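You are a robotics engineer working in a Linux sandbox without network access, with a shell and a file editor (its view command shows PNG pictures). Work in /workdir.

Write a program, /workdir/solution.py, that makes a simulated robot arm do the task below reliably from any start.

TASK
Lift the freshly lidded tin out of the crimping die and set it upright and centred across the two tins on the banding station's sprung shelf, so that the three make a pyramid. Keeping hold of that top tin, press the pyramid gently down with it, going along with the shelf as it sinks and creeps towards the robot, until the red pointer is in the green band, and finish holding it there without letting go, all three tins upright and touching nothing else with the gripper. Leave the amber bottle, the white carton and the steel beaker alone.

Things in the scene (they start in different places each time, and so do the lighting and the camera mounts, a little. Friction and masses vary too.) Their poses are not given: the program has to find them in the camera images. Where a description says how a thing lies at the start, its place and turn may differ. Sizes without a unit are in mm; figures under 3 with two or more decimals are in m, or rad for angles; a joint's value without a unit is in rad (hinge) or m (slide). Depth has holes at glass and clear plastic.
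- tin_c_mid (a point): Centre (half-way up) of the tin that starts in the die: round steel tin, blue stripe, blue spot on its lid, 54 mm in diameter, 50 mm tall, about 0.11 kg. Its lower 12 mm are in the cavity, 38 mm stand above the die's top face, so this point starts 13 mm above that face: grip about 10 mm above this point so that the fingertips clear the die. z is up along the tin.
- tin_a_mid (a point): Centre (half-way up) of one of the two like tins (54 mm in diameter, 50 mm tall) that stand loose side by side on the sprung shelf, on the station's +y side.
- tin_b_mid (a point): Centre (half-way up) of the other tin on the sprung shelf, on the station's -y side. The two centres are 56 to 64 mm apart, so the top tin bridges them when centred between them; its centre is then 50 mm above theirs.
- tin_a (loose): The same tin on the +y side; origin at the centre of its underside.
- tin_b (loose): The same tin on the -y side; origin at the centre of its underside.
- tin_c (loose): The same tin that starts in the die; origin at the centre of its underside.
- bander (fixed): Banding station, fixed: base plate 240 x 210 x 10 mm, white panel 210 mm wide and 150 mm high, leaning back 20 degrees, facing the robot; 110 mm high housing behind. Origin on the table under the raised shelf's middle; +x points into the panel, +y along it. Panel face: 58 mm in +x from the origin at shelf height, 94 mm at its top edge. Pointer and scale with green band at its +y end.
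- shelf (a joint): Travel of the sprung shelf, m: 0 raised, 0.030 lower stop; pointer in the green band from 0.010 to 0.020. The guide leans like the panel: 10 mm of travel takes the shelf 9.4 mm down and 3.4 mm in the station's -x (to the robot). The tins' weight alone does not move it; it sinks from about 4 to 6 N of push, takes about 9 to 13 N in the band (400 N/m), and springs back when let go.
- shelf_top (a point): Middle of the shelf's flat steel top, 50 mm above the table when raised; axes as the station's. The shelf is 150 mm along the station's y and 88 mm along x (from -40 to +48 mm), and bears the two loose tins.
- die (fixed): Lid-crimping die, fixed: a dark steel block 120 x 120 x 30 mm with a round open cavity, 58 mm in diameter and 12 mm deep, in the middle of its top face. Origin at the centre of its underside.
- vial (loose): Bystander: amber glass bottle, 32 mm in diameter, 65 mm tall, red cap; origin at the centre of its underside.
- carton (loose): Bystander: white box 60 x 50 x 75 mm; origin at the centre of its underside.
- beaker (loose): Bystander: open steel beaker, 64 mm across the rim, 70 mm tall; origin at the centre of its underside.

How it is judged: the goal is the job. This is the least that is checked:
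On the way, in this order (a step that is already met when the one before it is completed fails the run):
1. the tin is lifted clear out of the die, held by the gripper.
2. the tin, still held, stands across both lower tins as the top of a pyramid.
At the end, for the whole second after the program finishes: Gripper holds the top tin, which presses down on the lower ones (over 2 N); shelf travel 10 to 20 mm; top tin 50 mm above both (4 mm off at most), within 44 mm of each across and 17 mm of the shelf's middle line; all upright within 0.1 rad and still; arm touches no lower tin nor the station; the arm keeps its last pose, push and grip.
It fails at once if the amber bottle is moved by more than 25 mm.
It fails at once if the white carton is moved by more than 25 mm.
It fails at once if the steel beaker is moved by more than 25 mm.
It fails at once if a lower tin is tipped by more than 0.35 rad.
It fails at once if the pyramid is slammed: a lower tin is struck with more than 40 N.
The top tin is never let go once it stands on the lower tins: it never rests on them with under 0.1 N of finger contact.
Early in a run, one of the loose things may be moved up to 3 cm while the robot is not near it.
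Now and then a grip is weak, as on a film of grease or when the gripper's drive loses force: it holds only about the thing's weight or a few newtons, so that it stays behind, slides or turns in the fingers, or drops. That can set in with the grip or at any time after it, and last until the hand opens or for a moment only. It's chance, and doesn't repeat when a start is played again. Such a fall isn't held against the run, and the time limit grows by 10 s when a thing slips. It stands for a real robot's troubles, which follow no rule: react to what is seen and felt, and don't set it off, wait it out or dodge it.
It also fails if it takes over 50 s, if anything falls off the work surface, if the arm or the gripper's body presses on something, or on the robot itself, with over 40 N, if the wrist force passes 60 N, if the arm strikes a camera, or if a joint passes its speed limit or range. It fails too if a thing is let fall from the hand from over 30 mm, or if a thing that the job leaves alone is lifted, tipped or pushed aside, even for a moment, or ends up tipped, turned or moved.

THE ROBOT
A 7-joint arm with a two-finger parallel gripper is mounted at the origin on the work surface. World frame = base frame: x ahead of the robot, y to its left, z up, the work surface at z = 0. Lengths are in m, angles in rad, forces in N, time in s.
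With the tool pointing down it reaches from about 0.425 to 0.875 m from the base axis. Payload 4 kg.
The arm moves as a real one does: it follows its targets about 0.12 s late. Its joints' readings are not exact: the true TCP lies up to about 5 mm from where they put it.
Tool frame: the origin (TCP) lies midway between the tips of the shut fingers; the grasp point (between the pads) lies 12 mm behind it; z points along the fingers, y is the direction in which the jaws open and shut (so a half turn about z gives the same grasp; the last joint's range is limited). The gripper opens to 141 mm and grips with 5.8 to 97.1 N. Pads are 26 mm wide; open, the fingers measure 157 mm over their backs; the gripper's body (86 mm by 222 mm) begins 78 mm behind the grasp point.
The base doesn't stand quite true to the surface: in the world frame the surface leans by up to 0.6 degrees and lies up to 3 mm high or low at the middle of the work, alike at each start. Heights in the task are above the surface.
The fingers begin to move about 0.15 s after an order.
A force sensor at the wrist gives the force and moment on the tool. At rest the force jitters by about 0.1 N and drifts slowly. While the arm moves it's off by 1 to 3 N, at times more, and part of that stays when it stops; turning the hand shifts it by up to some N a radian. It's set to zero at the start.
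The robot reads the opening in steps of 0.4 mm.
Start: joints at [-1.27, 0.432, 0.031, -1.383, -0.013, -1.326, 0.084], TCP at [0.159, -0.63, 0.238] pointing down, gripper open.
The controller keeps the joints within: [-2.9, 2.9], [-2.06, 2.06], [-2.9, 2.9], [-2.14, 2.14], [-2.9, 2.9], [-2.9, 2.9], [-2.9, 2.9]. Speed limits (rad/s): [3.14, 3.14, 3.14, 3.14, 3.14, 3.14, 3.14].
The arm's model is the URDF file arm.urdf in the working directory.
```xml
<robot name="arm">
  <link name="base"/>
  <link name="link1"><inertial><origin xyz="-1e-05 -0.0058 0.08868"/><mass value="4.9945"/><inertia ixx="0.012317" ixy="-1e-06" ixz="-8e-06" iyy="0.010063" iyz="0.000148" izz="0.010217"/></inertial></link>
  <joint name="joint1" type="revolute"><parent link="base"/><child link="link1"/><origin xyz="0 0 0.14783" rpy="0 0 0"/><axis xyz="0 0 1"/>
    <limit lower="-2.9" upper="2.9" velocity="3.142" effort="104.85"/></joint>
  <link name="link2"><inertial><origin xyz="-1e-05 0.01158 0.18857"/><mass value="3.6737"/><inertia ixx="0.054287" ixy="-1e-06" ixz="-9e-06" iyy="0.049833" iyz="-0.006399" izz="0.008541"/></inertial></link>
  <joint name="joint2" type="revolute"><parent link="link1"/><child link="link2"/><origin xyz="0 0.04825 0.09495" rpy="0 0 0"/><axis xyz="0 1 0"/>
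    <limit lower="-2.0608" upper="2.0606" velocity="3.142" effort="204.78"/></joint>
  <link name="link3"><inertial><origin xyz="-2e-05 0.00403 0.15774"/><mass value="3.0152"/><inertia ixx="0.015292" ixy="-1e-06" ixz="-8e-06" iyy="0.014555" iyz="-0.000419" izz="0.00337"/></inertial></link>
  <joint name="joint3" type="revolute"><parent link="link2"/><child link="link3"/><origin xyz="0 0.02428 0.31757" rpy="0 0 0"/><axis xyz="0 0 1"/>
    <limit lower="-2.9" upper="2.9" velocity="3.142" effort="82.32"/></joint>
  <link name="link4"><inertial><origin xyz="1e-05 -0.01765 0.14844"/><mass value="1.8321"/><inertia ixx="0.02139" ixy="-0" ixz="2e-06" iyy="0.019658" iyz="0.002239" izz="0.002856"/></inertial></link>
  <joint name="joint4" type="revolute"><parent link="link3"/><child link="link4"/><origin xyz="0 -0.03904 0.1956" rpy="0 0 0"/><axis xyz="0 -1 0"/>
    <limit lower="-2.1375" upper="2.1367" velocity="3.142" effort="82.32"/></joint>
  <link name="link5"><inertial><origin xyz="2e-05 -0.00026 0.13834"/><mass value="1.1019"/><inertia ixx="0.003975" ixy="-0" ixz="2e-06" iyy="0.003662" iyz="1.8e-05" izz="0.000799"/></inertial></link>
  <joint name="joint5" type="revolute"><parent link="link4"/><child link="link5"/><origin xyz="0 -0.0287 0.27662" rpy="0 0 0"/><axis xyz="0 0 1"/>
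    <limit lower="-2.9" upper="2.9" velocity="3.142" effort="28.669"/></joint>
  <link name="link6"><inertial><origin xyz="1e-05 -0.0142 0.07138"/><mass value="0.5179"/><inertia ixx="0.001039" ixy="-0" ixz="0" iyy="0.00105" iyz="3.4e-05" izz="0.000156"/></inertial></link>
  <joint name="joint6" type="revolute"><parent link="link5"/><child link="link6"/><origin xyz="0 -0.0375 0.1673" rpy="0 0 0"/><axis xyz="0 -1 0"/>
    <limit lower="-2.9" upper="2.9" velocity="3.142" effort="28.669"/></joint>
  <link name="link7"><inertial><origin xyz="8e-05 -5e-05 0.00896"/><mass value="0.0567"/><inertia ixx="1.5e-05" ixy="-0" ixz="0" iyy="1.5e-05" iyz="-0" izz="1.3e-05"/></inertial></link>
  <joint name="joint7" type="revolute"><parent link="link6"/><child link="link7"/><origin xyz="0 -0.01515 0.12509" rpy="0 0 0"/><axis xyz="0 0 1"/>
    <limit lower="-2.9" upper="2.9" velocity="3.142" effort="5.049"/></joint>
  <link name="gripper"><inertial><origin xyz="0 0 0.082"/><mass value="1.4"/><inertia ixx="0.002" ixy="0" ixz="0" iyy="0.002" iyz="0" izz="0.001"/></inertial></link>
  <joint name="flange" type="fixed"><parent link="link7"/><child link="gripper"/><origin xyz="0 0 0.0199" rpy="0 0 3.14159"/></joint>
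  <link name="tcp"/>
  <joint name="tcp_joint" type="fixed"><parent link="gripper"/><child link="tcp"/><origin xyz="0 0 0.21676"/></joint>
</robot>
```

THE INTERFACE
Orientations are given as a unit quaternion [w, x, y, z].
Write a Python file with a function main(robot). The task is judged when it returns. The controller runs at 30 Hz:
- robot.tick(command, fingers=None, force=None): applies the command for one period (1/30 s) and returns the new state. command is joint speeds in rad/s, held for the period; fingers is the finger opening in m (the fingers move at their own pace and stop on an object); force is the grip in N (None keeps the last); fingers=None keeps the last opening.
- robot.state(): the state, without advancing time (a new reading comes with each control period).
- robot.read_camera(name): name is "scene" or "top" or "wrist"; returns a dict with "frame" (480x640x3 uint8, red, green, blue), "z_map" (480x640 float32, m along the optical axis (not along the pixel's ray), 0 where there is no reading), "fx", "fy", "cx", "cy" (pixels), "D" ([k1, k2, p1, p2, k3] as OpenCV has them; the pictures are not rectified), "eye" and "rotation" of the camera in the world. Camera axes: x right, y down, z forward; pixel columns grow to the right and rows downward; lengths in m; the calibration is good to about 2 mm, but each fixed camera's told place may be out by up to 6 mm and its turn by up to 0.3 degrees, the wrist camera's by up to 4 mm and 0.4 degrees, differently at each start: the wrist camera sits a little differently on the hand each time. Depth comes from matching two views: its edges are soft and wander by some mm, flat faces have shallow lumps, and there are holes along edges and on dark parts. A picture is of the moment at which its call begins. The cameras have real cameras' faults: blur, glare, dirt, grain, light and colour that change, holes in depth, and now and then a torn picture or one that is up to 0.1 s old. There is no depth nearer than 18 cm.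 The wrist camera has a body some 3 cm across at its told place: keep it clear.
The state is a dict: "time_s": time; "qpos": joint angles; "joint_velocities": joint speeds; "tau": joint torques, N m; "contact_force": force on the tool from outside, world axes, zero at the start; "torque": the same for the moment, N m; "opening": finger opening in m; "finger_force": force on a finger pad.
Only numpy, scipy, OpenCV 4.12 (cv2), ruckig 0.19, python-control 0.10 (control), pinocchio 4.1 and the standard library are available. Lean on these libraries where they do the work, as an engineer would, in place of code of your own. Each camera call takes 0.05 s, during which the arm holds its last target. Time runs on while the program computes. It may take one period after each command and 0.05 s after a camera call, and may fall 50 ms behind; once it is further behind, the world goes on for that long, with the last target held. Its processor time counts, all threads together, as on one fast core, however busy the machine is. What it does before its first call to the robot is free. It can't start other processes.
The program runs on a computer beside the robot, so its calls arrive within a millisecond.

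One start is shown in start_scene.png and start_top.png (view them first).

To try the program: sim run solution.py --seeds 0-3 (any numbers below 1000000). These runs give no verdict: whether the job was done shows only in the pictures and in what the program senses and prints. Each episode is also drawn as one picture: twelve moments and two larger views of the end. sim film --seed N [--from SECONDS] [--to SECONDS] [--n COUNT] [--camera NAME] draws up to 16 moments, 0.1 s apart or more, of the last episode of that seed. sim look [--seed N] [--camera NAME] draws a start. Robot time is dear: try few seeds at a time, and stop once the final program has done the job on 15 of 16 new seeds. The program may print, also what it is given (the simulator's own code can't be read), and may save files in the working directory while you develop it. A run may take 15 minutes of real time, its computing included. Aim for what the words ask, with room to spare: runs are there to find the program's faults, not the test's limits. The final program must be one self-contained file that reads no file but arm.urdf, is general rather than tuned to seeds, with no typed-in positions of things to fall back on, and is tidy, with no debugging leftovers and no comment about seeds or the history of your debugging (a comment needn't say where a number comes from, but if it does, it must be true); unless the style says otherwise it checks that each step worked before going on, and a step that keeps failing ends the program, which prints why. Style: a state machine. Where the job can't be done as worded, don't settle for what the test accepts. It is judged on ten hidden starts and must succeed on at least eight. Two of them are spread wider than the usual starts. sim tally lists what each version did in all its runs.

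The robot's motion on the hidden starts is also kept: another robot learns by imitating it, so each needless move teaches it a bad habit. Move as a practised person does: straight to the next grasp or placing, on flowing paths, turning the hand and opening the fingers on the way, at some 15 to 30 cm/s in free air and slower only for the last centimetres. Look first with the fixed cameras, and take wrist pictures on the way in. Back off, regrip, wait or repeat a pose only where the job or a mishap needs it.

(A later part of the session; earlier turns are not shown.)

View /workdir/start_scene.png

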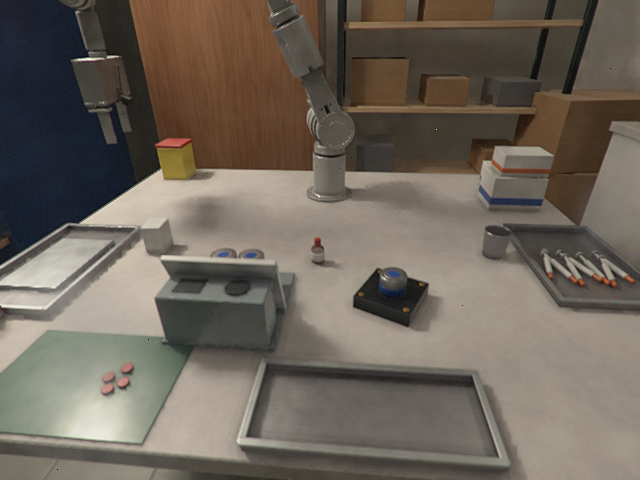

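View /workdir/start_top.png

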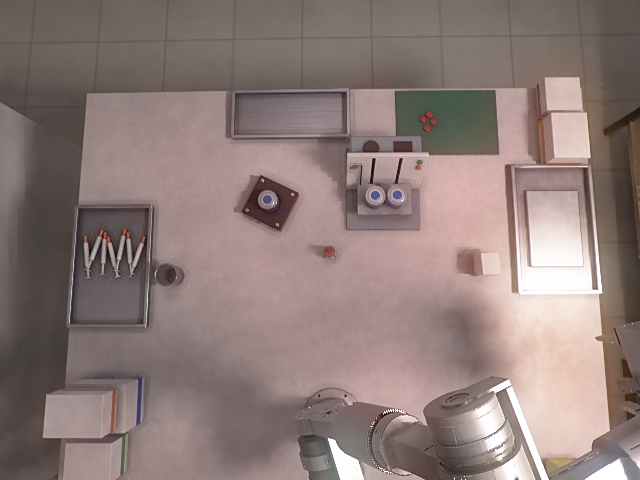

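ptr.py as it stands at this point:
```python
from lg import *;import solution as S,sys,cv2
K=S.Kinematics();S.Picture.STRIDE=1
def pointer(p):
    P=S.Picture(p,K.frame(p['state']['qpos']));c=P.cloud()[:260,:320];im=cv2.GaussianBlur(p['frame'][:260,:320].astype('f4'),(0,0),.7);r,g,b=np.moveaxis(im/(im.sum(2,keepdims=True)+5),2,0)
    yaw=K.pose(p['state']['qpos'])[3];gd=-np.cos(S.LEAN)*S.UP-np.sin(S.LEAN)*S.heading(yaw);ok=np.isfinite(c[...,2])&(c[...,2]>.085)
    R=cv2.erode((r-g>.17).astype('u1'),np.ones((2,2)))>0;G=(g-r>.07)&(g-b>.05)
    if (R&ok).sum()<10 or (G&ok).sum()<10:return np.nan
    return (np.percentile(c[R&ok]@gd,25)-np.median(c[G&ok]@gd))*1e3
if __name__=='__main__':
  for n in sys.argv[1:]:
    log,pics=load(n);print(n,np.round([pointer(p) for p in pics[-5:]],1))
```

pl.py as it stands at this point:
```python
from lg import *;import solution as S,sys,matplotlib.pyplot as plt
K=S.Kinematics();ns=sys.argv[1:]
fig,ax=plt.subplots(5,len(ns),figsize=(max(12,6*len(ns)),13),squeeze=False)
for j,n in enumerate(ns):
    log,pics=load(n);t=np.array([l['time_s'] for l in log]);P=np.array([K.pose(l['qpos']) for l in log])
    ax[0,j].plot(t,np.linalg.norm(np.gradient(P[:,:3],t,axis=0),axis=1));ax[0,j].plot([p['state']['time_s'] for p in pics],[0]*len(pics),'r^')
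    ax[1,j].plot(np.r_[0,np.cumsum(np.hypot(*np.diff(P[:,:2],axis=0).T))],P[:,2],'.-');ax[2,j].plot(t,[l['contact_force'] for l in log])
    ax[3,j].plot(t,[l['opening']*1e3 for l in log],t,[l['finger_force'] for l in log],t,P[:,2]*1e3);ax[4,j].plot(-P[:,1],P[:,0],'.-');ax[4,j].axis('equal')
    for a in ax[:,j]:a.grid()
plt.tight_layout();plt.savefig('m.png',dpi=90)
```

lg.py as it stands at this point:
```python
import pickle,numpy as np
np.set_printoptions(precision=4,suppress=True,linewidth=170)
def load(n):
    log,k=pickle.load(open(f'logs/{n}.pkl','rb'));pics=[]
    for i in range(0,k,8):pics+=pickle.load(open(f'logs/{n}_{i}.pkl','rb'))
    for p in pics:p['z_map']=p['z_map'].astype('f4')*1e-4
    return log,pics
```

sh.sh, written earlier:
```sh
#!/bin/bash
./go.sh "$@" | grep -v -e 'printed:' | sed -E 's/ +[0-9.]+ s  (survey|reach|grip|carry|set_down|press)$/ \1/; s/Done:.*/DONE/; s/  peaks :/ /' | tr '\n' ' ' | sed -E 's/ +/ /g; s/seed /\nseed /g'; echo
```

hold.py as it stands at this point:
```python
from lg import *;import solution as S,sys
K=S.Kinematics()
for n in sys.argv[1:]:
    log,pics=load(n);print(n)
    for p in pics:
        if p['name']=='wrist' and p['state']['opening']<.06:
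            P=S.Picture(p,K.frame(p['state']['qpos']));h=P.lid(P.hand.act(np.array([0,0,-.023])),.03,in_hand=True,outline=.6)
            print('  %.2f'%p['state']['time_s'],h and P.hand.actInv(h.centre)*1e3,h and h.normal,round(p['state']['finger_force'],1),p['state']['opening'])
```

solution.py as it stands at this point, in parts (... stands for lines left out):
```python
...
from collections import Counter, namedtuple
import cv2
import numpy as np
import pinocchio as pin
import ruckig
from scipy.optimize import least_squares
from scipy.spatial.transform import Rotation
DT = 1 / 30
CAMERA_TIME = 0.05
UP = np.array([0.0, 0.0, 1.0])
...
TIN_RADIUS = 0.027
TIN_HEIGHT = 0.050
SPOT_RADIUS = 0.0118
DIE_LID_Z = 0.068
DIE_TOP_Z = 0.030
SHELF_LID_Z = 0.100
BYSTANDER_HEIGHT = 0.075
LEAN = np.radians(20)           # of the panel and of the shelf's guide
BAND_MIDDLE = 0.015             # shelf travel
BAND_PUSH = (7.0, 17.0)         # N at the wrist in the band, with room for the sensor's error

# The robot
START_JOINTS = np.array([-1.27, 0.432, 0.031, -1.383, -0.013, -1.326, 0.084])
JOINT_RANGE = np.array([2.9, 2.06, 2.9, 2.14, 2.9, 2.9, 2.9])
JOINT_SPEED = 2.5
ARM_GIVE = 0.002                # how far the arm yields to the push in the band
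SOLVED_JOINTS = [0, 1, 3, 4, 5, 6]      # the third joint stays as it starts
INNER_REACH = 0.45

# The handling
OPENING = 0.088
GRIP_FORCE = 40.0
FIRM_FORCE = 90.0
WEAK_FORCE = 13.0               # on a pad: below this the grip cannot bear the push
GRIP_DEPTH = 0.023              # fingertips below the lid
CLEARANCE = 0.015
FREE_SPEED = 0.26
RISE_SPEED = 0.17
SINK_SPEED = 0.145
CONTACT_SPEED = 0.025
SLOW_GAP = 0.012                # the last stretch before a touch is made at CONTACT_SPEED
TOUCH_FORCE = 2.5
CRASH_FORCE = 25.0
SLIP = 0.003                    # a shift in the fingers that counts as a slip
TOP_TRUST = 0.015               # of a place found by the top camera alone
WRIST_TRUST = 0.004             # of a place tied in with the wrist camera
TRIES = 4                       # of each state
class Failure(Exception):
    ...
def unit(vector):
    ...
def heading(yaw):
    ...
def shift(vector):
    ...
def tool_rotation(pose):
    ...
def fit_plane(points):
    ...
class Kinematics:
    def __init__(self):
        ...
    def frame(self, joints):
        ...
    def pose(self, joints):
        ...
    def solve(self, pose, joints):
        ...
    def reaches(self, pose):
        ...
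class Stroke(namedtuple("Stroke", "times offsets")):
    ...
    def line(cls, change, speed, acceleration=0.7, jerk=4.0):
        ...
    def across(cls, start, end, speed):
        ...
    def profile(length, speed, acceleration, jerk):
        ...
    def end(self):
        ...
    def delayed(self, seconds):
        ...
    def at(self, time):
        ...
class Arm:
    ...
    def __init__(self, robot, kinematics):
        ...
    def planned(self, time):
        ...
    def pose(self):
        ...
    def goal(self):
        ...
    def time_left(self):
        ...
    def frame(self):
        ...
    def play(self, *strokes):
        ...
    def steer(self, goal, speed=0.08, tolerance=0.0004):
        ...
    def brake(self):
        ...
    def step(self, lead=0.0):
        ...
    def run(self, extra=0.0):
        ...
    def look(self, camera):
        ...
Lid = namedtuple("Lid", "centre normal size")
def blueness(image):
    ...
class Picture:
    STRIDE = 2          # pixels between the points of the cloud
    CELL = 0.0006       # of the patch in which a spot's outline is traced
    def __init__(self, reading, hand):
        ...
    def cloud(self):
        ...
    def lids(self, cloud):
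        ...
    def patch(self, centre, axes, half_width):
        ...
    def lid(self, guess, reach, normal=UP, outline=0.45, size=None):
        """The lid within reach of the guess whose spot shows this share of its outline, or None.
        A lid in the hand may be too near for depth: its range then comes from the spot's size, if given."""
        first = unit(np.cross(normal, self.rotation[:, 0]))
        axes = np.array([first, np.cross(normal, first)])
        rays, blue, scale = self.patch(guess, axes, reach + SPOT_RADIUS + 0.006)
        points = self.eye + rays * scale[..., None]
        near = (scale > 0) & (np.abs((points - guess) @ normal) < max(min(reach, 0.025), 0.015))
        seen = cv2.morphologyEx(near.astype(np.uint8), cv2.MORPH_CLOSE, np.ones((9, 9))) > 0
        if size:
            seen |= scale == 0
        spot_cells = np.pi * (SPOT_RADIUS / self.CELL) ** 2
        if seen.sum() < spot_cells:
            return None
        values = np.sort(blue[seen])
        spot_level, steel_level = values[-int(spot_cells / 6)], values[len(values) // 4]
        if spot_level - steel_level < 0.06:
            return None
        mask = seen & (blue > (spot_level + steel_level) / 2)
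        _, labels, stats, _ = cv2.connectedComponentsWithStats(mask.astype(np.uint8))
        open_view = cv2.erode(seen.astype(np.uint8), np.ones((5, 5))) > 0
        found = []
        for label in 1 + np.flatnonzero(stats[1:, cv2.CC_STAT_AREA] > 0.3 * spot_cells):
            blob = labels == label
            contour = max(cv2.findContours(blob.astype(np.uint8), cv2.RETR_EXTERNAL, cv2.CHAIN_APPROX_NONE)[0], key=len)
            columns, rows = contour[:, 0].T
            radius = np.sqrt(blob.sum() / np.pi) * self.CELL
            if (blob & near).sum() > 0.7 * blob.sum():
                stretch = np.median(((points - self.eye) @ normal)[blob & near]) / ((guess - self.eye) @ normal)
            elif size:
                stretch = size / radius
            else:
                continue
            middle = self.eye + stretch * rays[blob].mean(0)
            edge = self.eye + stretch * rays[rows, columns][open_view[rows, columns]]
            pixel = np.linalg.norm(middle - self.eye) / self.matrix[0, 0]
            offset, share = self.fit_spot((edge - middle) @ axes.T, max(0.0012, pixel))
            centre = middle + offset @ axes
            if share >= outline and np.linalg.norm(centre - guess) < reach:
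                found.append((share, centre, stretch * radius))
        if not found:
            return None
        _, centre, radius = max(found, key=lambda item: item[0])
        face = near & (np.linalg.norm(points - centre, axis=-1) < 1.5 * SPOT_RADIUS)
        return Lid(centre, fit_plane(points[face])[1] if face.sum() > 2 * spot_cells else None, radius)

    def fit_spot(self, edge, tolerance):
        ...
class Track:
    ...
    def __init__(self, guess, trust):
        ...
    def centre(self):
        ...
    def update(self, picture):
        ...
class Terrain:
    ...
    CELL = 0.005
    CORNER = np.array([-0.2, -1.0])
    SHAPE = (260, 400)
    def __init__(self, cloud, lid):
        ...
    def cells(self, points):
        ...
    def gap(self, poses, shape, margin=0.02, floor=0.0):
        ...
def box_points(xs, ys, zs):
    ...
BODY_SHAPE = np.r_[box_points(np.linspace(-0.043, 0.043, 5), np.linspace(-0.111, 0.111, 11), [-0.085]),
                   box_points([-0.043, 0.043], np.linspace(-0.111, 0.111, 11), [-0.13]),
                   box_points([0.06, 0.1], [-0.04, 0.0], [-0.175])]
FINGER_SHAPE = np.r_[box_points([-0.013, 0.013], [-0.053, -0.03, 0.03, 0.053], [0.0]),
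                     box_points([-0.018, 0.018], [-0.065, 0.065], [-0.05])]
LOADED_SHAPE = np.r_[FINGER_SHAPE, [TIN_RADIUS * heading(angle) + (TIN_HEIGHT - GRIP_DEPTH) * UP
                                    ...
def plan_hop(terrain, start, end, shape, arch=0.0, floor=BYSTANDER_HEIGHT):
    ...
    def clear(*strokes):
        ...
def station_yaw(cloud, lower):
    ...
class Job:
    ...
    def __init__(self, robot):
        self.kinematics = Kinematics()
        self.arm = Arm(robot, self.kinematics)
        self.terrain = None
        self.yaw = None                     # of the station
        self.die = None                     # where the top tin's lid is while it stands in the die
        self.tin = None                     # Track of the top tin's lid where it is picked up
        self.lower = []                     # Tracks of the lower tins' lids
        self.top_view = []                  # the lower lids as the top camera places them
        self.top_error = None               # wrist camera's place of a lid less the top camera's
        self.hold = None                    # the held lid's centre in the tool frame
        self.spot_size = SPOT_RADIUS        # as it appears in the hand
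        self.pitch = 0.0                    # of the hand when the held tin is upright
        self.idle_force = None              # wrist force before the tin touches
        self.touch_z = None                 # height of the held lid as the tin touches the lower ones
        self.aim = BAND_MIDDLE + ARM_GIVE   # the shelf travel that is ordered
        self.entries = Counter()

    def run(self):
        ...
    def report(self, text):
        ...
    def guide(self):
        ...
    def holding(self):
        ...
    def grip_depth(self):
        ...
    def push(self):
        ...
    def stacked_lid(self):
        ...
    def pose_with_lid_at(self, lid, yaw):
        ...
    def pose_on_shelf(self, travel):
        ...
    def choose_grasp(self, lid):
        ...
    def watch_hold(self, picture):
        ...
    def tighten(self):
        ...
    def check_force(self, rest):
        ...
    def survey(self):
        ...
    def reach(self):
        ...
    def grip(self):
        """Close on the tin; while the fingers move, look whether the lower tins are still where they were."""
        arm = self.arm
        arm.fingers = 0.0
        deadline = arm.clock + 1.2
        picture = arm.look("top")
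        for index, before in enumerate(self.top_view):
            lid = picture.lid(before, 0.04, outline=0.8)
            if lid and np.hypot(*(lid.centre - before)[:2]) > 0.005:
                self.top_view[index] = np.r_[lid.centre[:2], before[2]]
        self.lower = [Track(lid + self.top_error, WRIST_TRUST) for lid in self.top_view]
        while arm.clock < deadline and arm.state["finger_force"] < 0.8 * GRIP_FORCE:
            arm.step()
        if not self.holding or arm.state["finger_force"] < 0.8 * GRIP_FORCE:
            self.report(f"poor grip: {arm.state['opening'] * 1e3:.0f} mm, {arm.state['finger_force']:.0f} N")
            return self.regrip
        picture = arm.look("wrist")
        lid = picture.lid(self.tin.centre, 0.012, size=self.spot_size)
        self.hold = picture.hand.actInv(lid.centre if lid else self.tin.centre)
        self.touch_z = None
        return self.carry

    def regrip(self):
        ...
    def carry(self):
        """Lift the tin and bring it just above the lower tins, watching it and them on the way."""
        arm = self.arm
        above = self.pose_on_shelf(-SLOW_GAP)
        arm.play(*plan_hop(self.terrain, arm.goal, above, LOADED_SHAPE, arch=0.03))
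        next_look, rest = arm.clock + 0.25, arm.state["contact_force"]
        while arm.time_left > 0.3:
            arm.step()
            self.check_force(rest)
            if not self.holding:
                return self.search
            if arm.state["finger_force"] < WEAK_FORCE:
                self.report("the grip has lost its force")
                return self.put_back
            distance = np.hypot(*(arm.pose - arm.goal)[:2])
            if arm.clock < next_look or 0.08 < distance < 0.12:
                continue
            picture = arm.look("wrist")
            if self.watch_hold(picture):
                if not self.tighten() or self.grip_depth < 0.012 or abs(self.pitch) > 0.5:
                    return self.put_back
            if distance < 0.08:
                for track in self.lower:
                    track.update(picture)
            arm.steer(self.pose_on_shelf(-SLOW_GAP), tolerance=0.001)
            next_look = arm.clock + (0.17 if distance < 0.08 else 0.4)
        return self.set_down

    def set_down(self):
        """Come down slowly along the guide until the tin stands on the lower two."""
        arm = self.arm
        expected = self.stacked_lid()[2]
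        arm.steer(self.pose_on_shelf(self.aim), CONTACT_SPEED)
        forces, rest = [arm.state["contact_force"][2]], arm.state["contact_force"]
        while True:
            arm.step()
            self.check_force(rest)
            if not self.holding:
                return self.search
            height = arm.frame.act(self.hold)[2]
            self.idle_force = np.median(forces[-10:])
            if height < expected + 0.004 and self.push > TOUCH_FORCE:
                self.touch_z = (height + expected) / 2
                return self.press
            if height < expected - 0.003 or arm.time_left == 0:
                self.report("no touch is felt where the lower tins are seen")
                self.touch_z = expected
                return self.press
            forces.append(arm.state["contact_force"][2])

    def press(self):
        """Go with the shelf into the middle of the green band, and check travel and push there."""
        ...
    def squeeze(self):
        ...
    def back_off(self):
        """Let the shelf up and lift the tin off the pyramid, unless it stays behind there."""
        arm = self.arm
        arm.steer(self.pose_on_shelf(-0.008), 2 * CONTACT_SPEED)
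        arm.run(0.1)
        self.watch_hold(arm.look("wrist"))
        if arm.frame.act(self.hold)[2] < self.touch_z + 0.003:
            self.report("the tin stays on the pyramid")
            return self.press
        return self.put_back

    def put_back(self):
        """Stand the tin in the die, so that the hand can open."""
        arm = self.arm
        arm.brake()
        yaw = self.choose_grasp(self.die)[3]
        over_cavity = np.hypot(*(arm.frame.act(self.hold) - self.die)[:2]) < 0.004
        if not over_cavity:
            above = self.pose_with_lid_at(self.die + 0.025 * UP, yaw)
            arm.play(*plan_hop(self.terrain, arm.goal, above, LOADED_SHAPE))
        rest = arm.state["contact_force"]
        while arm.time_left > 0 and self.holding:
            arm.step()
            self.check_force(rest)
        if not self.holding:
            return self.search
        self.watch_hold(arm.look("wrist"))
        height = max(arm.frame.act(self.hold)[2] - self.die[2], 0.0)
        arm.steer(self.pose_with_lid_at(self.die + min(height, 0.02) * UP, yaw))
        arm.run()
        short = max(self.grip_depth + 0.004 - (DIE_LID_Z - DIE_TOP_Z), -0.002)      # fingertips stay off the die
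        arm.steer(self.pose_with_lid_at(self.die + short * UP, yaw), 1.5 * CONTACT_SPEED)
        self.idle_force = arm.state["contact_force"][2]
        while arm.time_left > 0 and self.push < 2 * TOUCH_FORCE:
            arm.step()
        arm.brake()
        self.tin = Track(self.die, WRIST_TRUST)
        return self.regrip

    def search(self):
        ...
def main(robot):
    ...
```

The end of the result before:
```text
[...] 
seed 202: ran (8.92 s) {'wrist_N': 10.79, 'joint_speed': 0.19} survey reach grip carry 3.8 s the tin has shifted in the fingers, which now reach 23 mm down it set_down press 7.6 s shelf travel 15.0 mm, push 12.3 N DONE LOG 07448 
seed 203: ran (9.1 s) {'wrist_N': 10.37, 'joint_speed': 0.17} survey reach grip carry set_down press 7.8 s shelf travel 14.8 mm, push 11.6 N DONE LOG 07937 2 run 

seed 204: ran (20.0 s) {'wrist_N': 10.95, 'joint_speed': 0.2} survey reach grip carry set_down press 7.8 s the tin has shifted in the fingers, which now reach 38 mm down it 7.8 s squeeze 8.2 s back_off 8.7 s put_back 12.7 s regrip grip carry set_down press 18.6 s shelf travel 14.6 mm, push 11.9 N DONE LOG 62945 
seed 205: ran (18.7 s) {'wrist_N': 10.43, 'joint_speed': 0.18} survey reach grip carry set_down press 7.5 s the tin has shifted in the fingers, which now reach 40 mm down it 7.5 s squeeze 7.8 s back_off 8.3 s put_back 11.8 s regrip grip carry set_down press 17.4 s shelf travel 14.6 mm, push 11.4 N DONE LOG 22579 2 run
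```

```bash
cd /workdir; python hold.py 92429 07448 62945; python ptr.py 92429 18929 07448 07937 62945 22579; cat hook_base.txt > hook_grease.txt; cat >> hook_grease.txt <<'E'
def HOOK(r,c,fingers,force):
    st=r.r.state();t=st['time_s']
    if _H['t0'] is None and st['finger_force']>30 and st['contact_force'][2]>4.5:_H['t0']=t
    if _H['t0'] is not None and fingers:_H['over']=True
    _H['fake']=_H['t0'] is not None and not _H['over']
    if _H['fake']:
        force=5.8
        if st['contact_force'][2]>3:fingers=.0545
    return c,fingers,force
E
./sh.sh 202-203 hook_grease.txt; python pl.py 07448 62945 92429
```

View /workdir/m.png

```text
92429
92429 [ nan -6.  -2.  -2.7 -2.2]
18929 [ nan -5.8 -2.3 -1.3 -0.6]
07448 [ nan  nan -2.2  0.4  0.5]
07937 [ nan -5.9 -3.3 -0.2 -0.4]
62945 [ nan -3.8  1.   1.7  1.8]
22579 [ nan -4.7  0.1  nan  nan]

seed 202: ran (12.67 s) {'wrist_N': 6.6, 'joint_speed': 0.17} survey reach grip carry set_down press 6.9 s the tin has shifted in the fingers, which now reach 33 mm down it 6.9 s squeeze 7.3 s the tin has shifted in the fingers, which now reach 37 mm down it press 7.7 s the tin has shifted in the fingers, which now reach 40 mm down it 7.7 s squeeze 7.7 s back_off 8.2 s the tin has shifted in the fingers, which now reach 38 mm down it 8.2 s the tin stays on the pyramid press 9.3 s the tin has shifted in the fingers, which now reach 43 mm down it 9.3 s squeeze 9.3 s back_off 9.9 s the tin has shifted in the fingers, which now reach 39 mm down it 9.9 s the tin stays on the pyramid press 10.1 s the tin has shifted in the fingers, which now reach 38 mm down it 10.1 s squeeze 10.1 s back_off 10.9 s the tin has shifted in the fingers, which now reach 32 mm down it 10.9 s the tin stays on the pyramid press 11.3 s the tin has shifted in the fingers, which now reach 35 mm down it Stopped: the step 'squeeze' keeps failing. LOG 07448 
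seed 203: ran (17.88 s) {'wrist_N': 25.81, 'joint_speed': 0.17} survey reach grip carry 4.6 s the tin has shifted in the fingers, which now reach 22 mm down it set_down press 7.1 s the tin has shifted in the fingers, which now reach 32 mm down it 7.1 s squeeze 7.1 s back_off 7.7 s put_back 10.9 s regrip grip carry set_down press 16.5 s shelf travel 14.6 mm, push 11.1 N DONE LOG 07937 2 run 
Traceback (most recent call last):
  File "/workdir/hold.py", line 7, in <module>
    P=S.Picture(p,K.frame(p['state']['qpos']));h=P.lid(P.hand.act(np.array([0,0,-.023])),.03,in_hand=True,outline=.6)
                                                 ~~~~~^^^^^^^^^^^^^^^^^^^^^^^^^^^^^^^^^^^^^^^^^^^^^^^^^^^^^^^^^^^^^^^
TypeError: Picture.lid() got an unexpected keyword argument 'in_hand'
```

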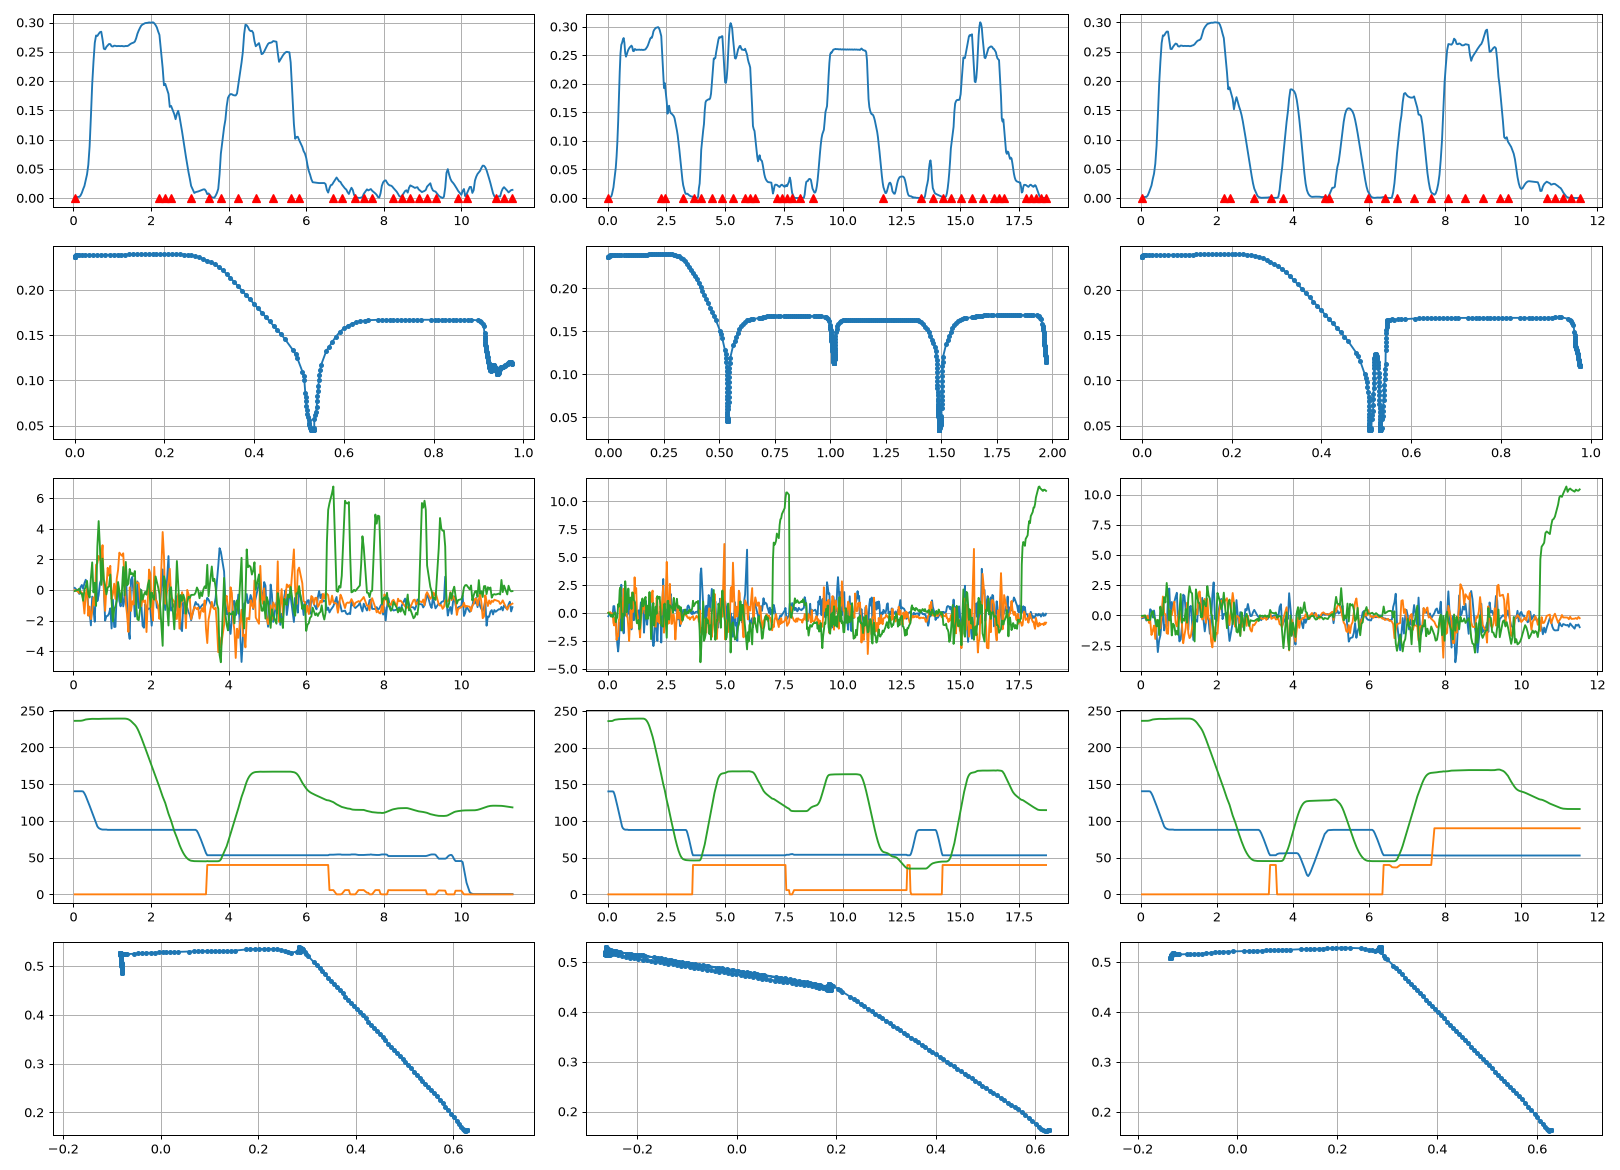

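```bash
cd /workdir; sed -i 's/in_hand=True/size=.0117/; s/h and h.normal,/h and h.normal is not None and (P.hand.rotation.T@h.normal)[:2],h and round(h.size*1e3,2),/' hold.py; python hold.py 92429 07937 62945; python pl.py 07937
```

View /workdir/m.png

```text
92429
  3.43 [ -0.3617  -0.8576 -23.0536] [-0.0085  0.0027] 11.72 40.0 0.05328
  3.75 [  3.4175  -0.2219 -21.1658] [-0.0192  0.0015] 11.71 0.0 0.0558
  6.42 [ -0.1479  -0.8837 -23.2457] [-0.0131  0.0049] 11.74 40.0 0.05328
  6.73 [  0.0221  -0.9474 -22.6795] [-0.0615 -0.0008] 11.51 36.6 0.05328
  7.18 [  0.0433  -0.9253 -22.6894] [-0.0686  0.0029] 11.51 40.0 0.05328
  7.63 [  0.0038  -0.92   -22.5722] [-0.0708 -0.0001] 11.51 40.0 0.05328
  8.08 [  0.1103  -1.0183 -22.6123] [-0.0718  0.0026] 11.6 90.0 0.05292
  8.53 [  0.1747  -1.1005 -22.6836] [-0.0743  0.0001] 11.69 90.0 0.05292
  8.98 [  0.1817  -1.216  -22.7135] [-0.0694  0.0051] 11.65 90.0 0.05292
  9.43 [  0.1383  -1.3077 -22.7144] [-0.0765  0.0031] 11.61 90.0 0.05292
  9.65 [  0.0967  -1.3385 -22.7261] [-0.0718  0.0004] 11.62 90.0 0.05292
  10.67 [  0.0158  -1.2421 -22.7748] [-0.072  -0.0009] 11.63 90.0 0.05292
  10.88 [ -0.0207  -1.2629 -22.6928] [-0.0729  0.0009] 11.6 90.0 0.05292
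  11.10 [  0.0015  -1.2575 -22.7592] [-0.0729  0.0017] 11.62 90.0 0.05292
  11.32 [ -0.0048  -1.2864 -22.746 ] [-0.0748  0.0011] 11.61 90.0 0.05292
  11.53 [  0.0092  -1.2537 -22.7539] [-0.0749  0.0013] 11.63 90.0 0.05292
07937
  3.83 [ -0.2597   0.4539 -23.0038] [-0.0129  0.0029] 11.62 40.0 0.05328
  4.12 [ -0.3653   0.4756 -22.7966] [-0.0395  0.0004] 11.64 21.5 0.05364
  4.57 [ -0.2338   0.4354 -22.2839] [-0.0752  0.0026] 11.33 40.0 0.05328
  5.02 [ -0.2949   0.3429 -22.2653] [-0.0762  0.0031] 11.49 90.0 0.05292
  5.53 [ -0.3385   0.3767 -22.2816] [-0.0757 -0.0045] 11.58 90.0 0.05292
  5.75 [ -0.3001   0.3816 -22.2699] [-0.0737 -0.0018] 11.59 90.0 0.05292
  5.97 [ -0.3499   0.3986 -22.1783] [-0.0769  0.0019] 11.62 90.0 0.05292
  6.88 [ -0.5438   0.561  -22.3626] [-0.0873  0.0095] 11.59 5.8 0.054000000000000006
  7.10 [  2.7406   0.8372 -30.2677] False 11.7 1.1 0.054000000000000006
  7.72 [  5.6739   0.7721 -30.8609] False 11.7 5.8 0.054000000000000006
  10.13 [  4.8945   0.9001 -29.1802] False 11.7 5.8 0.054000000000000006
  12.58 [  0.3972   0.4885 -23.4425] [-0.0154  0.0034] 11.61 40.0 0.05328
  12.87 [  0.4649   0.4697 -23.4732] [-0.0105  0.0011] 11.6 40.0 0.05328
  13.32 [  0.5505   0.486  -23.3877] [-0.0156  0.0029] 11.54 13.9 0.05364
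  13.77 [  0.5403   0.3854 -23.4204] [-0.0132  0.003 ] 11.58 13.9 0.05364
  14.28 [  0.4431   0.404  -23.3328] [-0.0143  0.0018] 11.62 13.9 0.05364
  14.50 [  0.5151   0.4159 -23.3624] [-0.0165 -0.0003] 11.58 13.9 0.05364
  14.72 [  0.4545   0.425  -23.2902] [-0.0142  0.0021] 11.61 13.9 0.05364
  15.67 [  0.8446   0.6124 -25.6589] [-0.0093  0.0023] 11.64 40.0 0.05328
  15.88 [  0.853    0.6115 -25.6577] [-0.0076  0.0103] 11.63 40.0 0.05328
  16.10 [  0.9092   0.6066 -25.7404] [-0.0096  0.0071] 11.61 40.0 0.05328
  16.32 [  0.8992   0.6025 -25.7559] [-0.0061  0.0051] 11.62 40.0 0.05328
  16.53 [  0.9193   0.5971 -25.7744] [-0.0093  0.0066] 11.62 40.0 0.05328
62945
  3.67 [  0.3832  -1.008  -22.8741] False 11.79 40.0 0.05328
  3.98 [  0.2556  -1.0168 -22.8501] False 11.76 40.0 0.05328
  4.43 [  0.3619  -0.9658 -22.8294] False 11.78 40.0 0.05328
  4.88 [  0.3859  -1.0213 -22.846 ] False 11.8 40.0 0.05328
  5.33 [  0.403   -0.9999 -22.8515] False 11.75 40.0 0.05328
  5.85 [  0.3668  -0.9356 -22.8353] False 11.71 40.0 0.05328
  6.07 [  0.4318  -0.9344 -22.8424] False 11.7 40.0 0.05328
  6.28 [  0.3884  -0.926  -22.7624] False 11.69 40.0 0.05328
  7.20 [  0.4561  -0.912  -22.9188] False 11.68 40.0 0.05328
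  7.42 [  0.3891  -0.891  -22.8724] False 11.71 40.0 0.05328
  7.63 [  0.4072  -0.8426 -23.0948] False 11.73 5.8 0.054000000000000006
  7.85 [  9.5871  -1.0132 -39.3494] False 11.7 0.0 0.055080000000000004
  8.17 [ 10.0797  -0.722  -40.045 ] False 11.7 5.8 0.054000000000000006
  8.72 [ 10.1821  -0.7789 -40.264 ] False 11.7 5.8 0.054000000000000006
  11.73 [ 10.4011  -0.903  -40.7876] False 11.7 5.8 0.054000000000000006
  14.28 [  0.7794  -1.019  -24.35  ] False 11.77 40.0 0.05328
  14.60 [  0.753   -0.9905 -24.3121] False 11.74 40.0 0.05328
  15.05 [  0.8143  -0.9522 -24.354 ] False 11.76 40.0 0.05328
  15.50 [  0.7977  -0.9833 -24.3417] False 11.74 40.0 0.05328
  15.95 [  0.8085  -1.0039 -24.3437] False 11.71 40.0 0.05328
  16.43 [  0.8165  -0.9458 -24.3182] False 11.7 40.0 0.05328
  16.65 [  0.8218  -0.9389 -24.2901] [-0.0075  0.0066] 11.71 40.0 0.05328
  16.87 [  0.8139  -0.9443 -24.2807] False 11.69 40.0 0.05328
  17.78 [  0.7846  -0.8918 -24.3071] [-0.0054  0.0086] 11.72 40.0 0.05328
  18.00 [  0.8566  -0.9348 -24.4137] False 11.69 40.0 0.05328
  18.22 [  0.8525  -0.9075 -24.4134] False 11.71 40.0 0.05328
  18.43 [  0.8333  -0.9077 -24.3758] False 11.71 40.0 0.05328
  18.65 [  0.8379  -0.9129 -24.3902] [-0.0011  0.0083] 11.71 40.0 0.05328
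```

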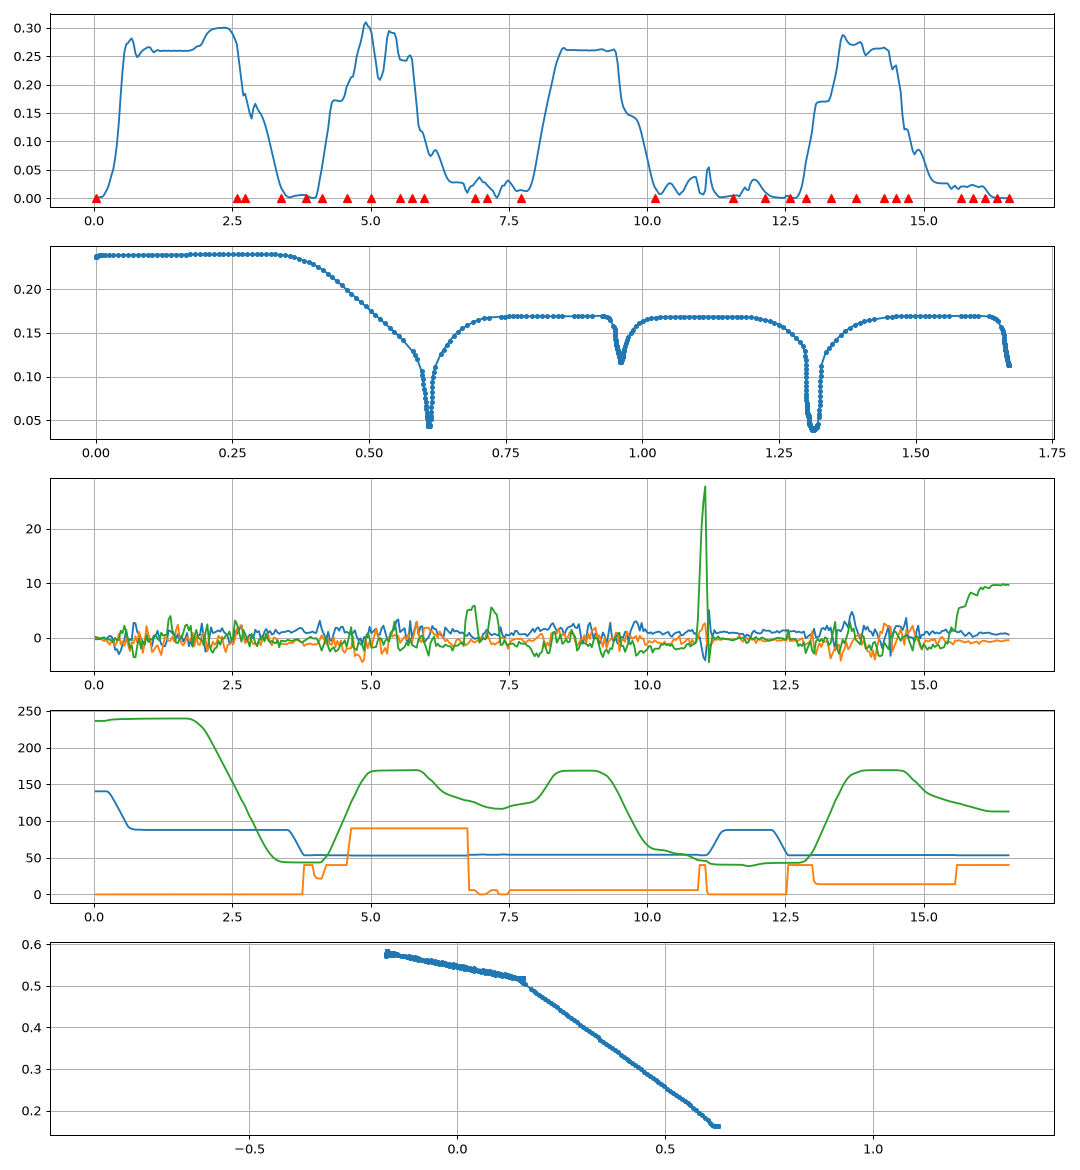

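```bash
cd /workdir; cat > lift.py <<'E'
from lg import *;import solution as S,glob,matplotlib.pyplot as plt,cv2
K=S.Kinematics();fig,ax=plt.subplots(2,3,figsize=(18,11));ax=ax.ravel()
for f in sorted(glob.glob('logs/?????.pkl')):
    log,pics=load(f[5:10]);i=next(i for i,l in enumerate(log) if l['finger_force']>30);L=log[i-25:i+30]
    qc=(S.START_JOINTS+np.cumsum([l['cmd'] for l in log],0)/30)[i-25:i+30];C=np.array([K.pose(q) for q in qc])
    P=np.array([K.pose(l['qpos']) for l in L]);r=P[25,:2]/np.linalg.norm(P[25,:2]);d=(P-P[25])*1e3;t=np.array([l['time_s'] for l in L])-L[25]['time_s']
    ax[0].plot(d[25:,:2]@r,d[25:,2],'.-',label=f[5:10]);ax[1].plot(d[25:,:2]@[-r[1],r[0]],d[25:,2],'.-');ax[2].plot(t,d[:,:2]@r);ax[3].plot(t,d[:,4]);ax[4].plot(t,d[:,:2]@[-r[1],r[0]]);ax[5].plot(t,d[:,2])
for a in ax[:2]:a.set_ylim(-2,50);a.set_xlim(-8,8)
for a in ax[[2,4]]:a.set_ylim(-8,8)
ax[5].set_ylim(-5,30)
for a in ax:a.grid()
ax[0].legend();plt.tight_layout();plt.savefig('m.png',dpi=85)
E
python lift.py; python -c "
from lg import *
log,pics=load('62945');p=[p for p in pics if p['state']['time_s']>5][0];print(np.round(p['z_map'][270:370:6,310:410:8]*1e3))"
```

View /workdir/m.png

```text
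[[197. 185. 183.   0. 183. 183. 184. 183. 182. 182. 184. 186. 253.]
 [  0. 184. 184. 185. 185.   0. 184. 185. 184. 185. 184. 185. 196.]
 [186. 185. 185. 186. 186.   0.   0. 185. 184.   0. 185.   0. 188.]
 [  0. 186. 186. 185.   0. 185.   0. 185. 186.   0. 186. 187. 186.]
 [187.   0. 186. 186. 185.   0. 186. 187. 186.   0. 187. 187. 188.]
 [188. 187. 188. 187. 188. 186.   0. 187. 188. 187. 187. 188.   0.]
 [189. 188. 188. 188. 187.   0. 188.   0. 188. 187. 188. 189.   0.]
 [189. 189. 189. 189. 189. 189. 190. 188. 189. 189. 189. 189. 189.]
 [190. 190.   0. 189. 190. 189. 191.   0. 190.   0. 190. 190. 191.]
 [191. 192. 191. 191. 189. 190. 191. 189. 191. 191. 190. 190.   0.]
 [  0. 192. 191. 192. 191. 192. 192. 191. 192. 190. 192. 193. 395.]
 [  0. 194. 191. 193. 193. 193. 193. 192. 193. 192.   0.   0. 403.]
 [403. 389. 195. 194. 193. 193. 194. 193. 194. 193.   0. 402. 402.]
 [  0.   0.   0. 192. 183.   0.   0. 183. 183.   0.   0.   0. 392.]
 [  0.   0.   0.   0.   0.   0.   0.   0.   0.   0.   0.   0.   0.]
 [  0.   0.   0.   0.   0.   0.   0.   0.   0.   0.   0.   0.   0.]
 [  0.   0.   0.   0.   0.   0.   0.   0.   0.   0.   0.   0.   0.]]
```

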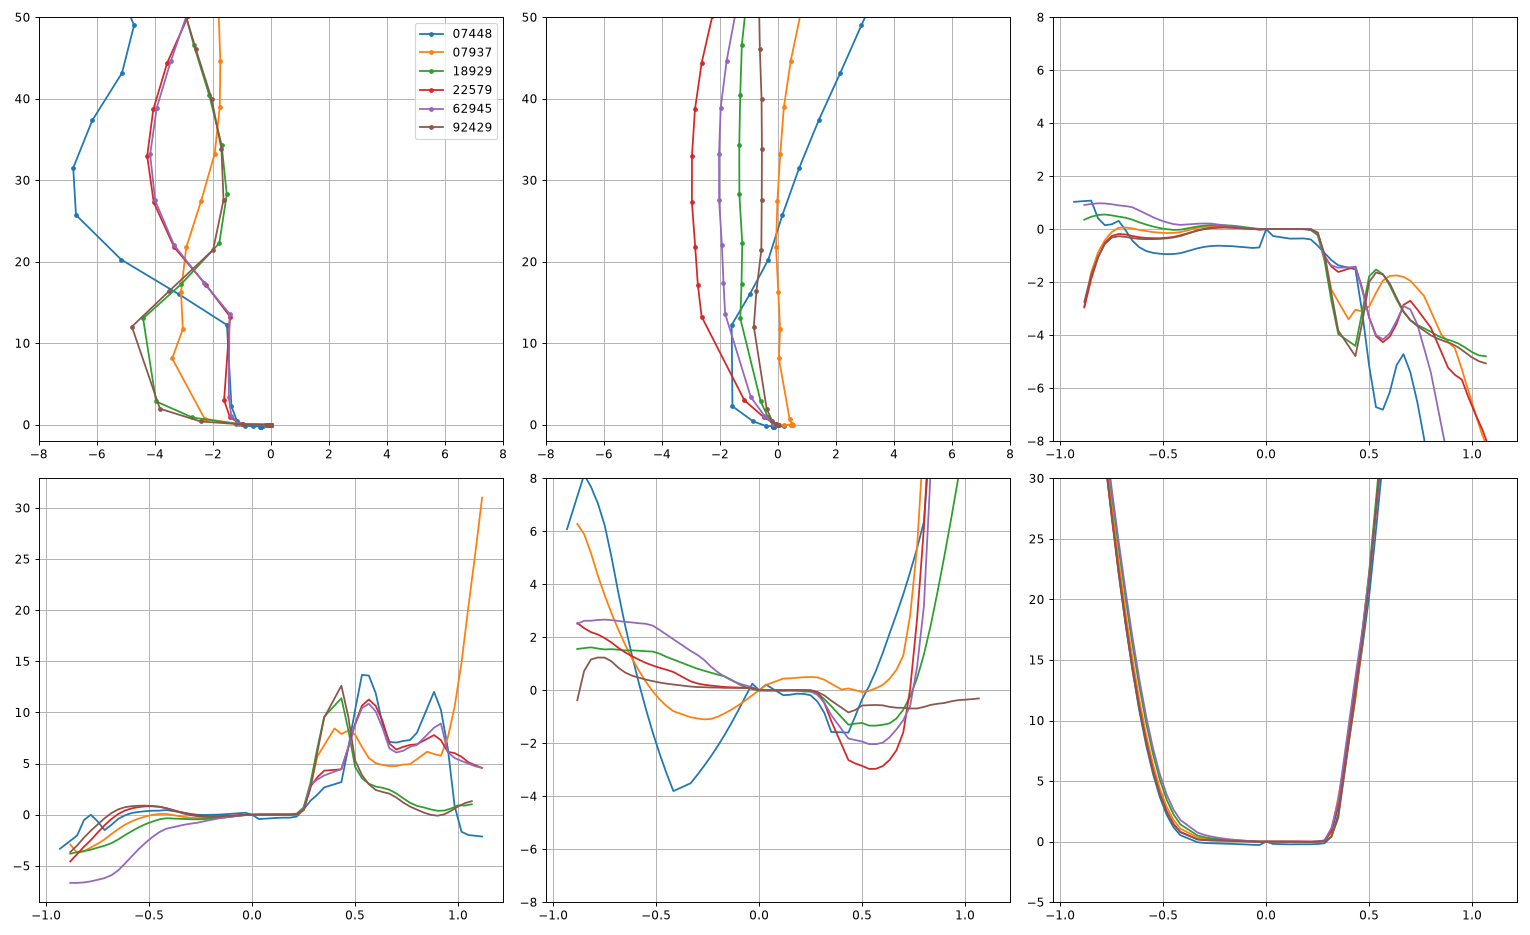

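```bash
cd /workdir; python - <<'E'
s=open('solution.py').read()
def rep(a,b):
    global s
    assert s.count(a)==1,(s.count(a),a);s=s.replace(a,b)
rep("""        seen = cv2.morphologyEx(near.astype(np.uint8), cv2.MORPH_CLOSE, np.ones((9, 9))) > 0
        if size:
            seen |= scale == 0
""","""        ranged = cv2.morphologyEx(near.astype(np.uint8), cv2.MORPH_CLOSE, np.ones((9, 9))) > 0
        seen = ranged | (scale == 0) if size else ranged
""")
rep("if (blob & near).sum() > 0.7 * blob.sum():","if ranged[blob].mean() > 0.8 and near[blob].mean() > 0.2:")
rep("found.append((share, centre, stretch * radius))","found.append((share, centre, stretch, radius))")
rep("""        _, centre, radius = max(found, key=lambda item: item[0])
        face = near & (np.linalg.norm(points - centre, axis=-1) < 1.5 * SPOT_RADIUS)
        return Lid(centre, fit_plane(points[face])[1] if face.sum() > 2 * spot_cells else None, radius)""",
"""        _, centre, stretch, radius = max(found, key=lambda item: item[0])
        face = np.linalg.norm(self.eye + stretch * rays - centre, axis=-1) < 1.5 * SPOT_RADIUS
        whole = ranged[face].mean() > 0.97 and near[face].mean() > 0.6
        return Lid(centre, fit_plane(points[face & near])[1] if whole else None, stretch * radius)""")
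rep("SOLVED_JOINTS =","LIFT_SWING = 0.003              # how far the hand swings inward when the joints reverse to lift\nSOLVED_JOINTS =")
rep("""        above = self.pose_on_shelf(-SLOW_GAP)
        arm.play(*plan_hop(self.terrain, arm.goal, above, LOADED_SHAPE, arch=0.03))""",
"""        arm.play(Stroke.line(shift(LIFT_SWING * unit(arm.goal[:3] * [1, 1, 0])), 0.05, jerk=15.0))
        arm.play(*plan_hop(self.terrain, arm.goal, self.pose_on_shelf(-SLOW_GAP), LOADED_SHAPE, arch=0.03))""")
rep("        self.aim = BAND","        self.touch_pose = None              # of the hand at that moment\n        self.aim = BAND")
rep("""                self.touch_z = (height + expected) / 2
                return self.press
""","""                self.touch_z = (height + expected) / 2
                break
""")
rep("""                self.touch_z = expected
                return self.press
            forces.append(arm.state["contact_force"][2])
""","""                self.touch_z = expected
                break
            forces.append(arm.state["contact_force"][2])
        self.touch_pose = self.pose_on_shelf(0.0)
        return self.press
""")
rep("Let the shelf up and lift the tin off the pyramid, unless it stays behind there.","Go back up the guide, which lifts the tin off the pyramid unless it stays behind there.")
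rep("arm.steer(self.pose_on_shelf(-0.008), 2 * CONTACT_SPEED)","arm.steer(self.touch_pose - shift(0.005 * self.guide), 2 * CONTACT_SPEED)")
rep("yaw), 1.5 * CONTACT_SPEED)","yaw), CONTACT_SPEED)")
rep("        self.touch_z = None\n        return self.carry","        self.touch_z, self.aim = None, BAND_MIDDLE + ARM_GIVE\n        return self.carry")
rep("        self.aim = BAND_MIDDLE + ARM_GIVE   # the","        self.aim = None                     # the")
open('solution.py','w').write(s)
E
rm logs/*; ./sh.sh 202-205 hook_grease.txt; python lift.py
```

View /workdir/m.png

```text

seed 202: ran (18.4 s) {'wrist_N': 12.49, 'joint_speed': 0.18} survey reach grip carry 4.2 s the tin has shifted in the fingers, which now reach 19 mm down it set_down press 6.9 s the tin has shifted in the fingers, which now reach 28 mm down it 6.9 s squeeze 6.9 s back_off 7.6 s the tin has shifted in the fingers, which now reach 27 mm down it 7.6 s put_back 11.5 s regrip grip carry set_down press 17.1 s shelf travel 15.1 mm, push 12.7 N DONE LOG 07448 
seed 203: ran (19.38 s) {'wrist_N': 10.49, 'joint_speed': 0.18} survey reach grip carry set_down press 7.1 s the tin has shifted in the fingers, which now reach 32 mm down it 7.1 s squeeze 7.5 s the tin has shifted in the fingers, which now reach 36 mm down it press 8.1 s the tin has shifted in the fingers, which now reach 42 mm down it 8.1 s squeeze 8.1 s back_off 9.0 s put_back 11.4 s the tin has shifted in the fingers, which now reach 39 mm down it 12.5 s regrip grip carry set_down press 18.0 s shelf travel 14.2 mm, push 11.6 N DONE LOG 07937 
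seed 204: ran (21.7 s) {'wrist_N': 12.28, 'joint_speed': 0.2} survey reach grip carry 3.8 s the grip has lost its force 3.8 s put_back 4.6 s regrip grip carry 6.5 s the tin has shifted in the fingers, which now reach 19 mm down it set_down press 9.5 s the tin has shifted in the fingers, which now reach 28 mm down it 9.5 s squeeze 9.5 s back_off 10.2 s put_back 14.3 s regrip grip carry set_down press 20.4 s shelf travel 14.1 mm, push 13.0 N DONE LOG 62945 
seed 205: ran (17.82 s) {'wrist_N': 23.24, 'joint_speed': 0.17} survey reach grip carry 4.5 s the tin has shifted in the fingers, which now reach 18 mm down it set_down press 7.0 s the tin has shifted in the fingers, which now reach 27 mm down it 7.0 s squeeze 7.0 s back_off 7.8 s put_back 11.0 s regrip grip carry set_down press 16.5 s shelf travel 14.6 mm, push 12.4 N DONE LOG 22579 4 run
```

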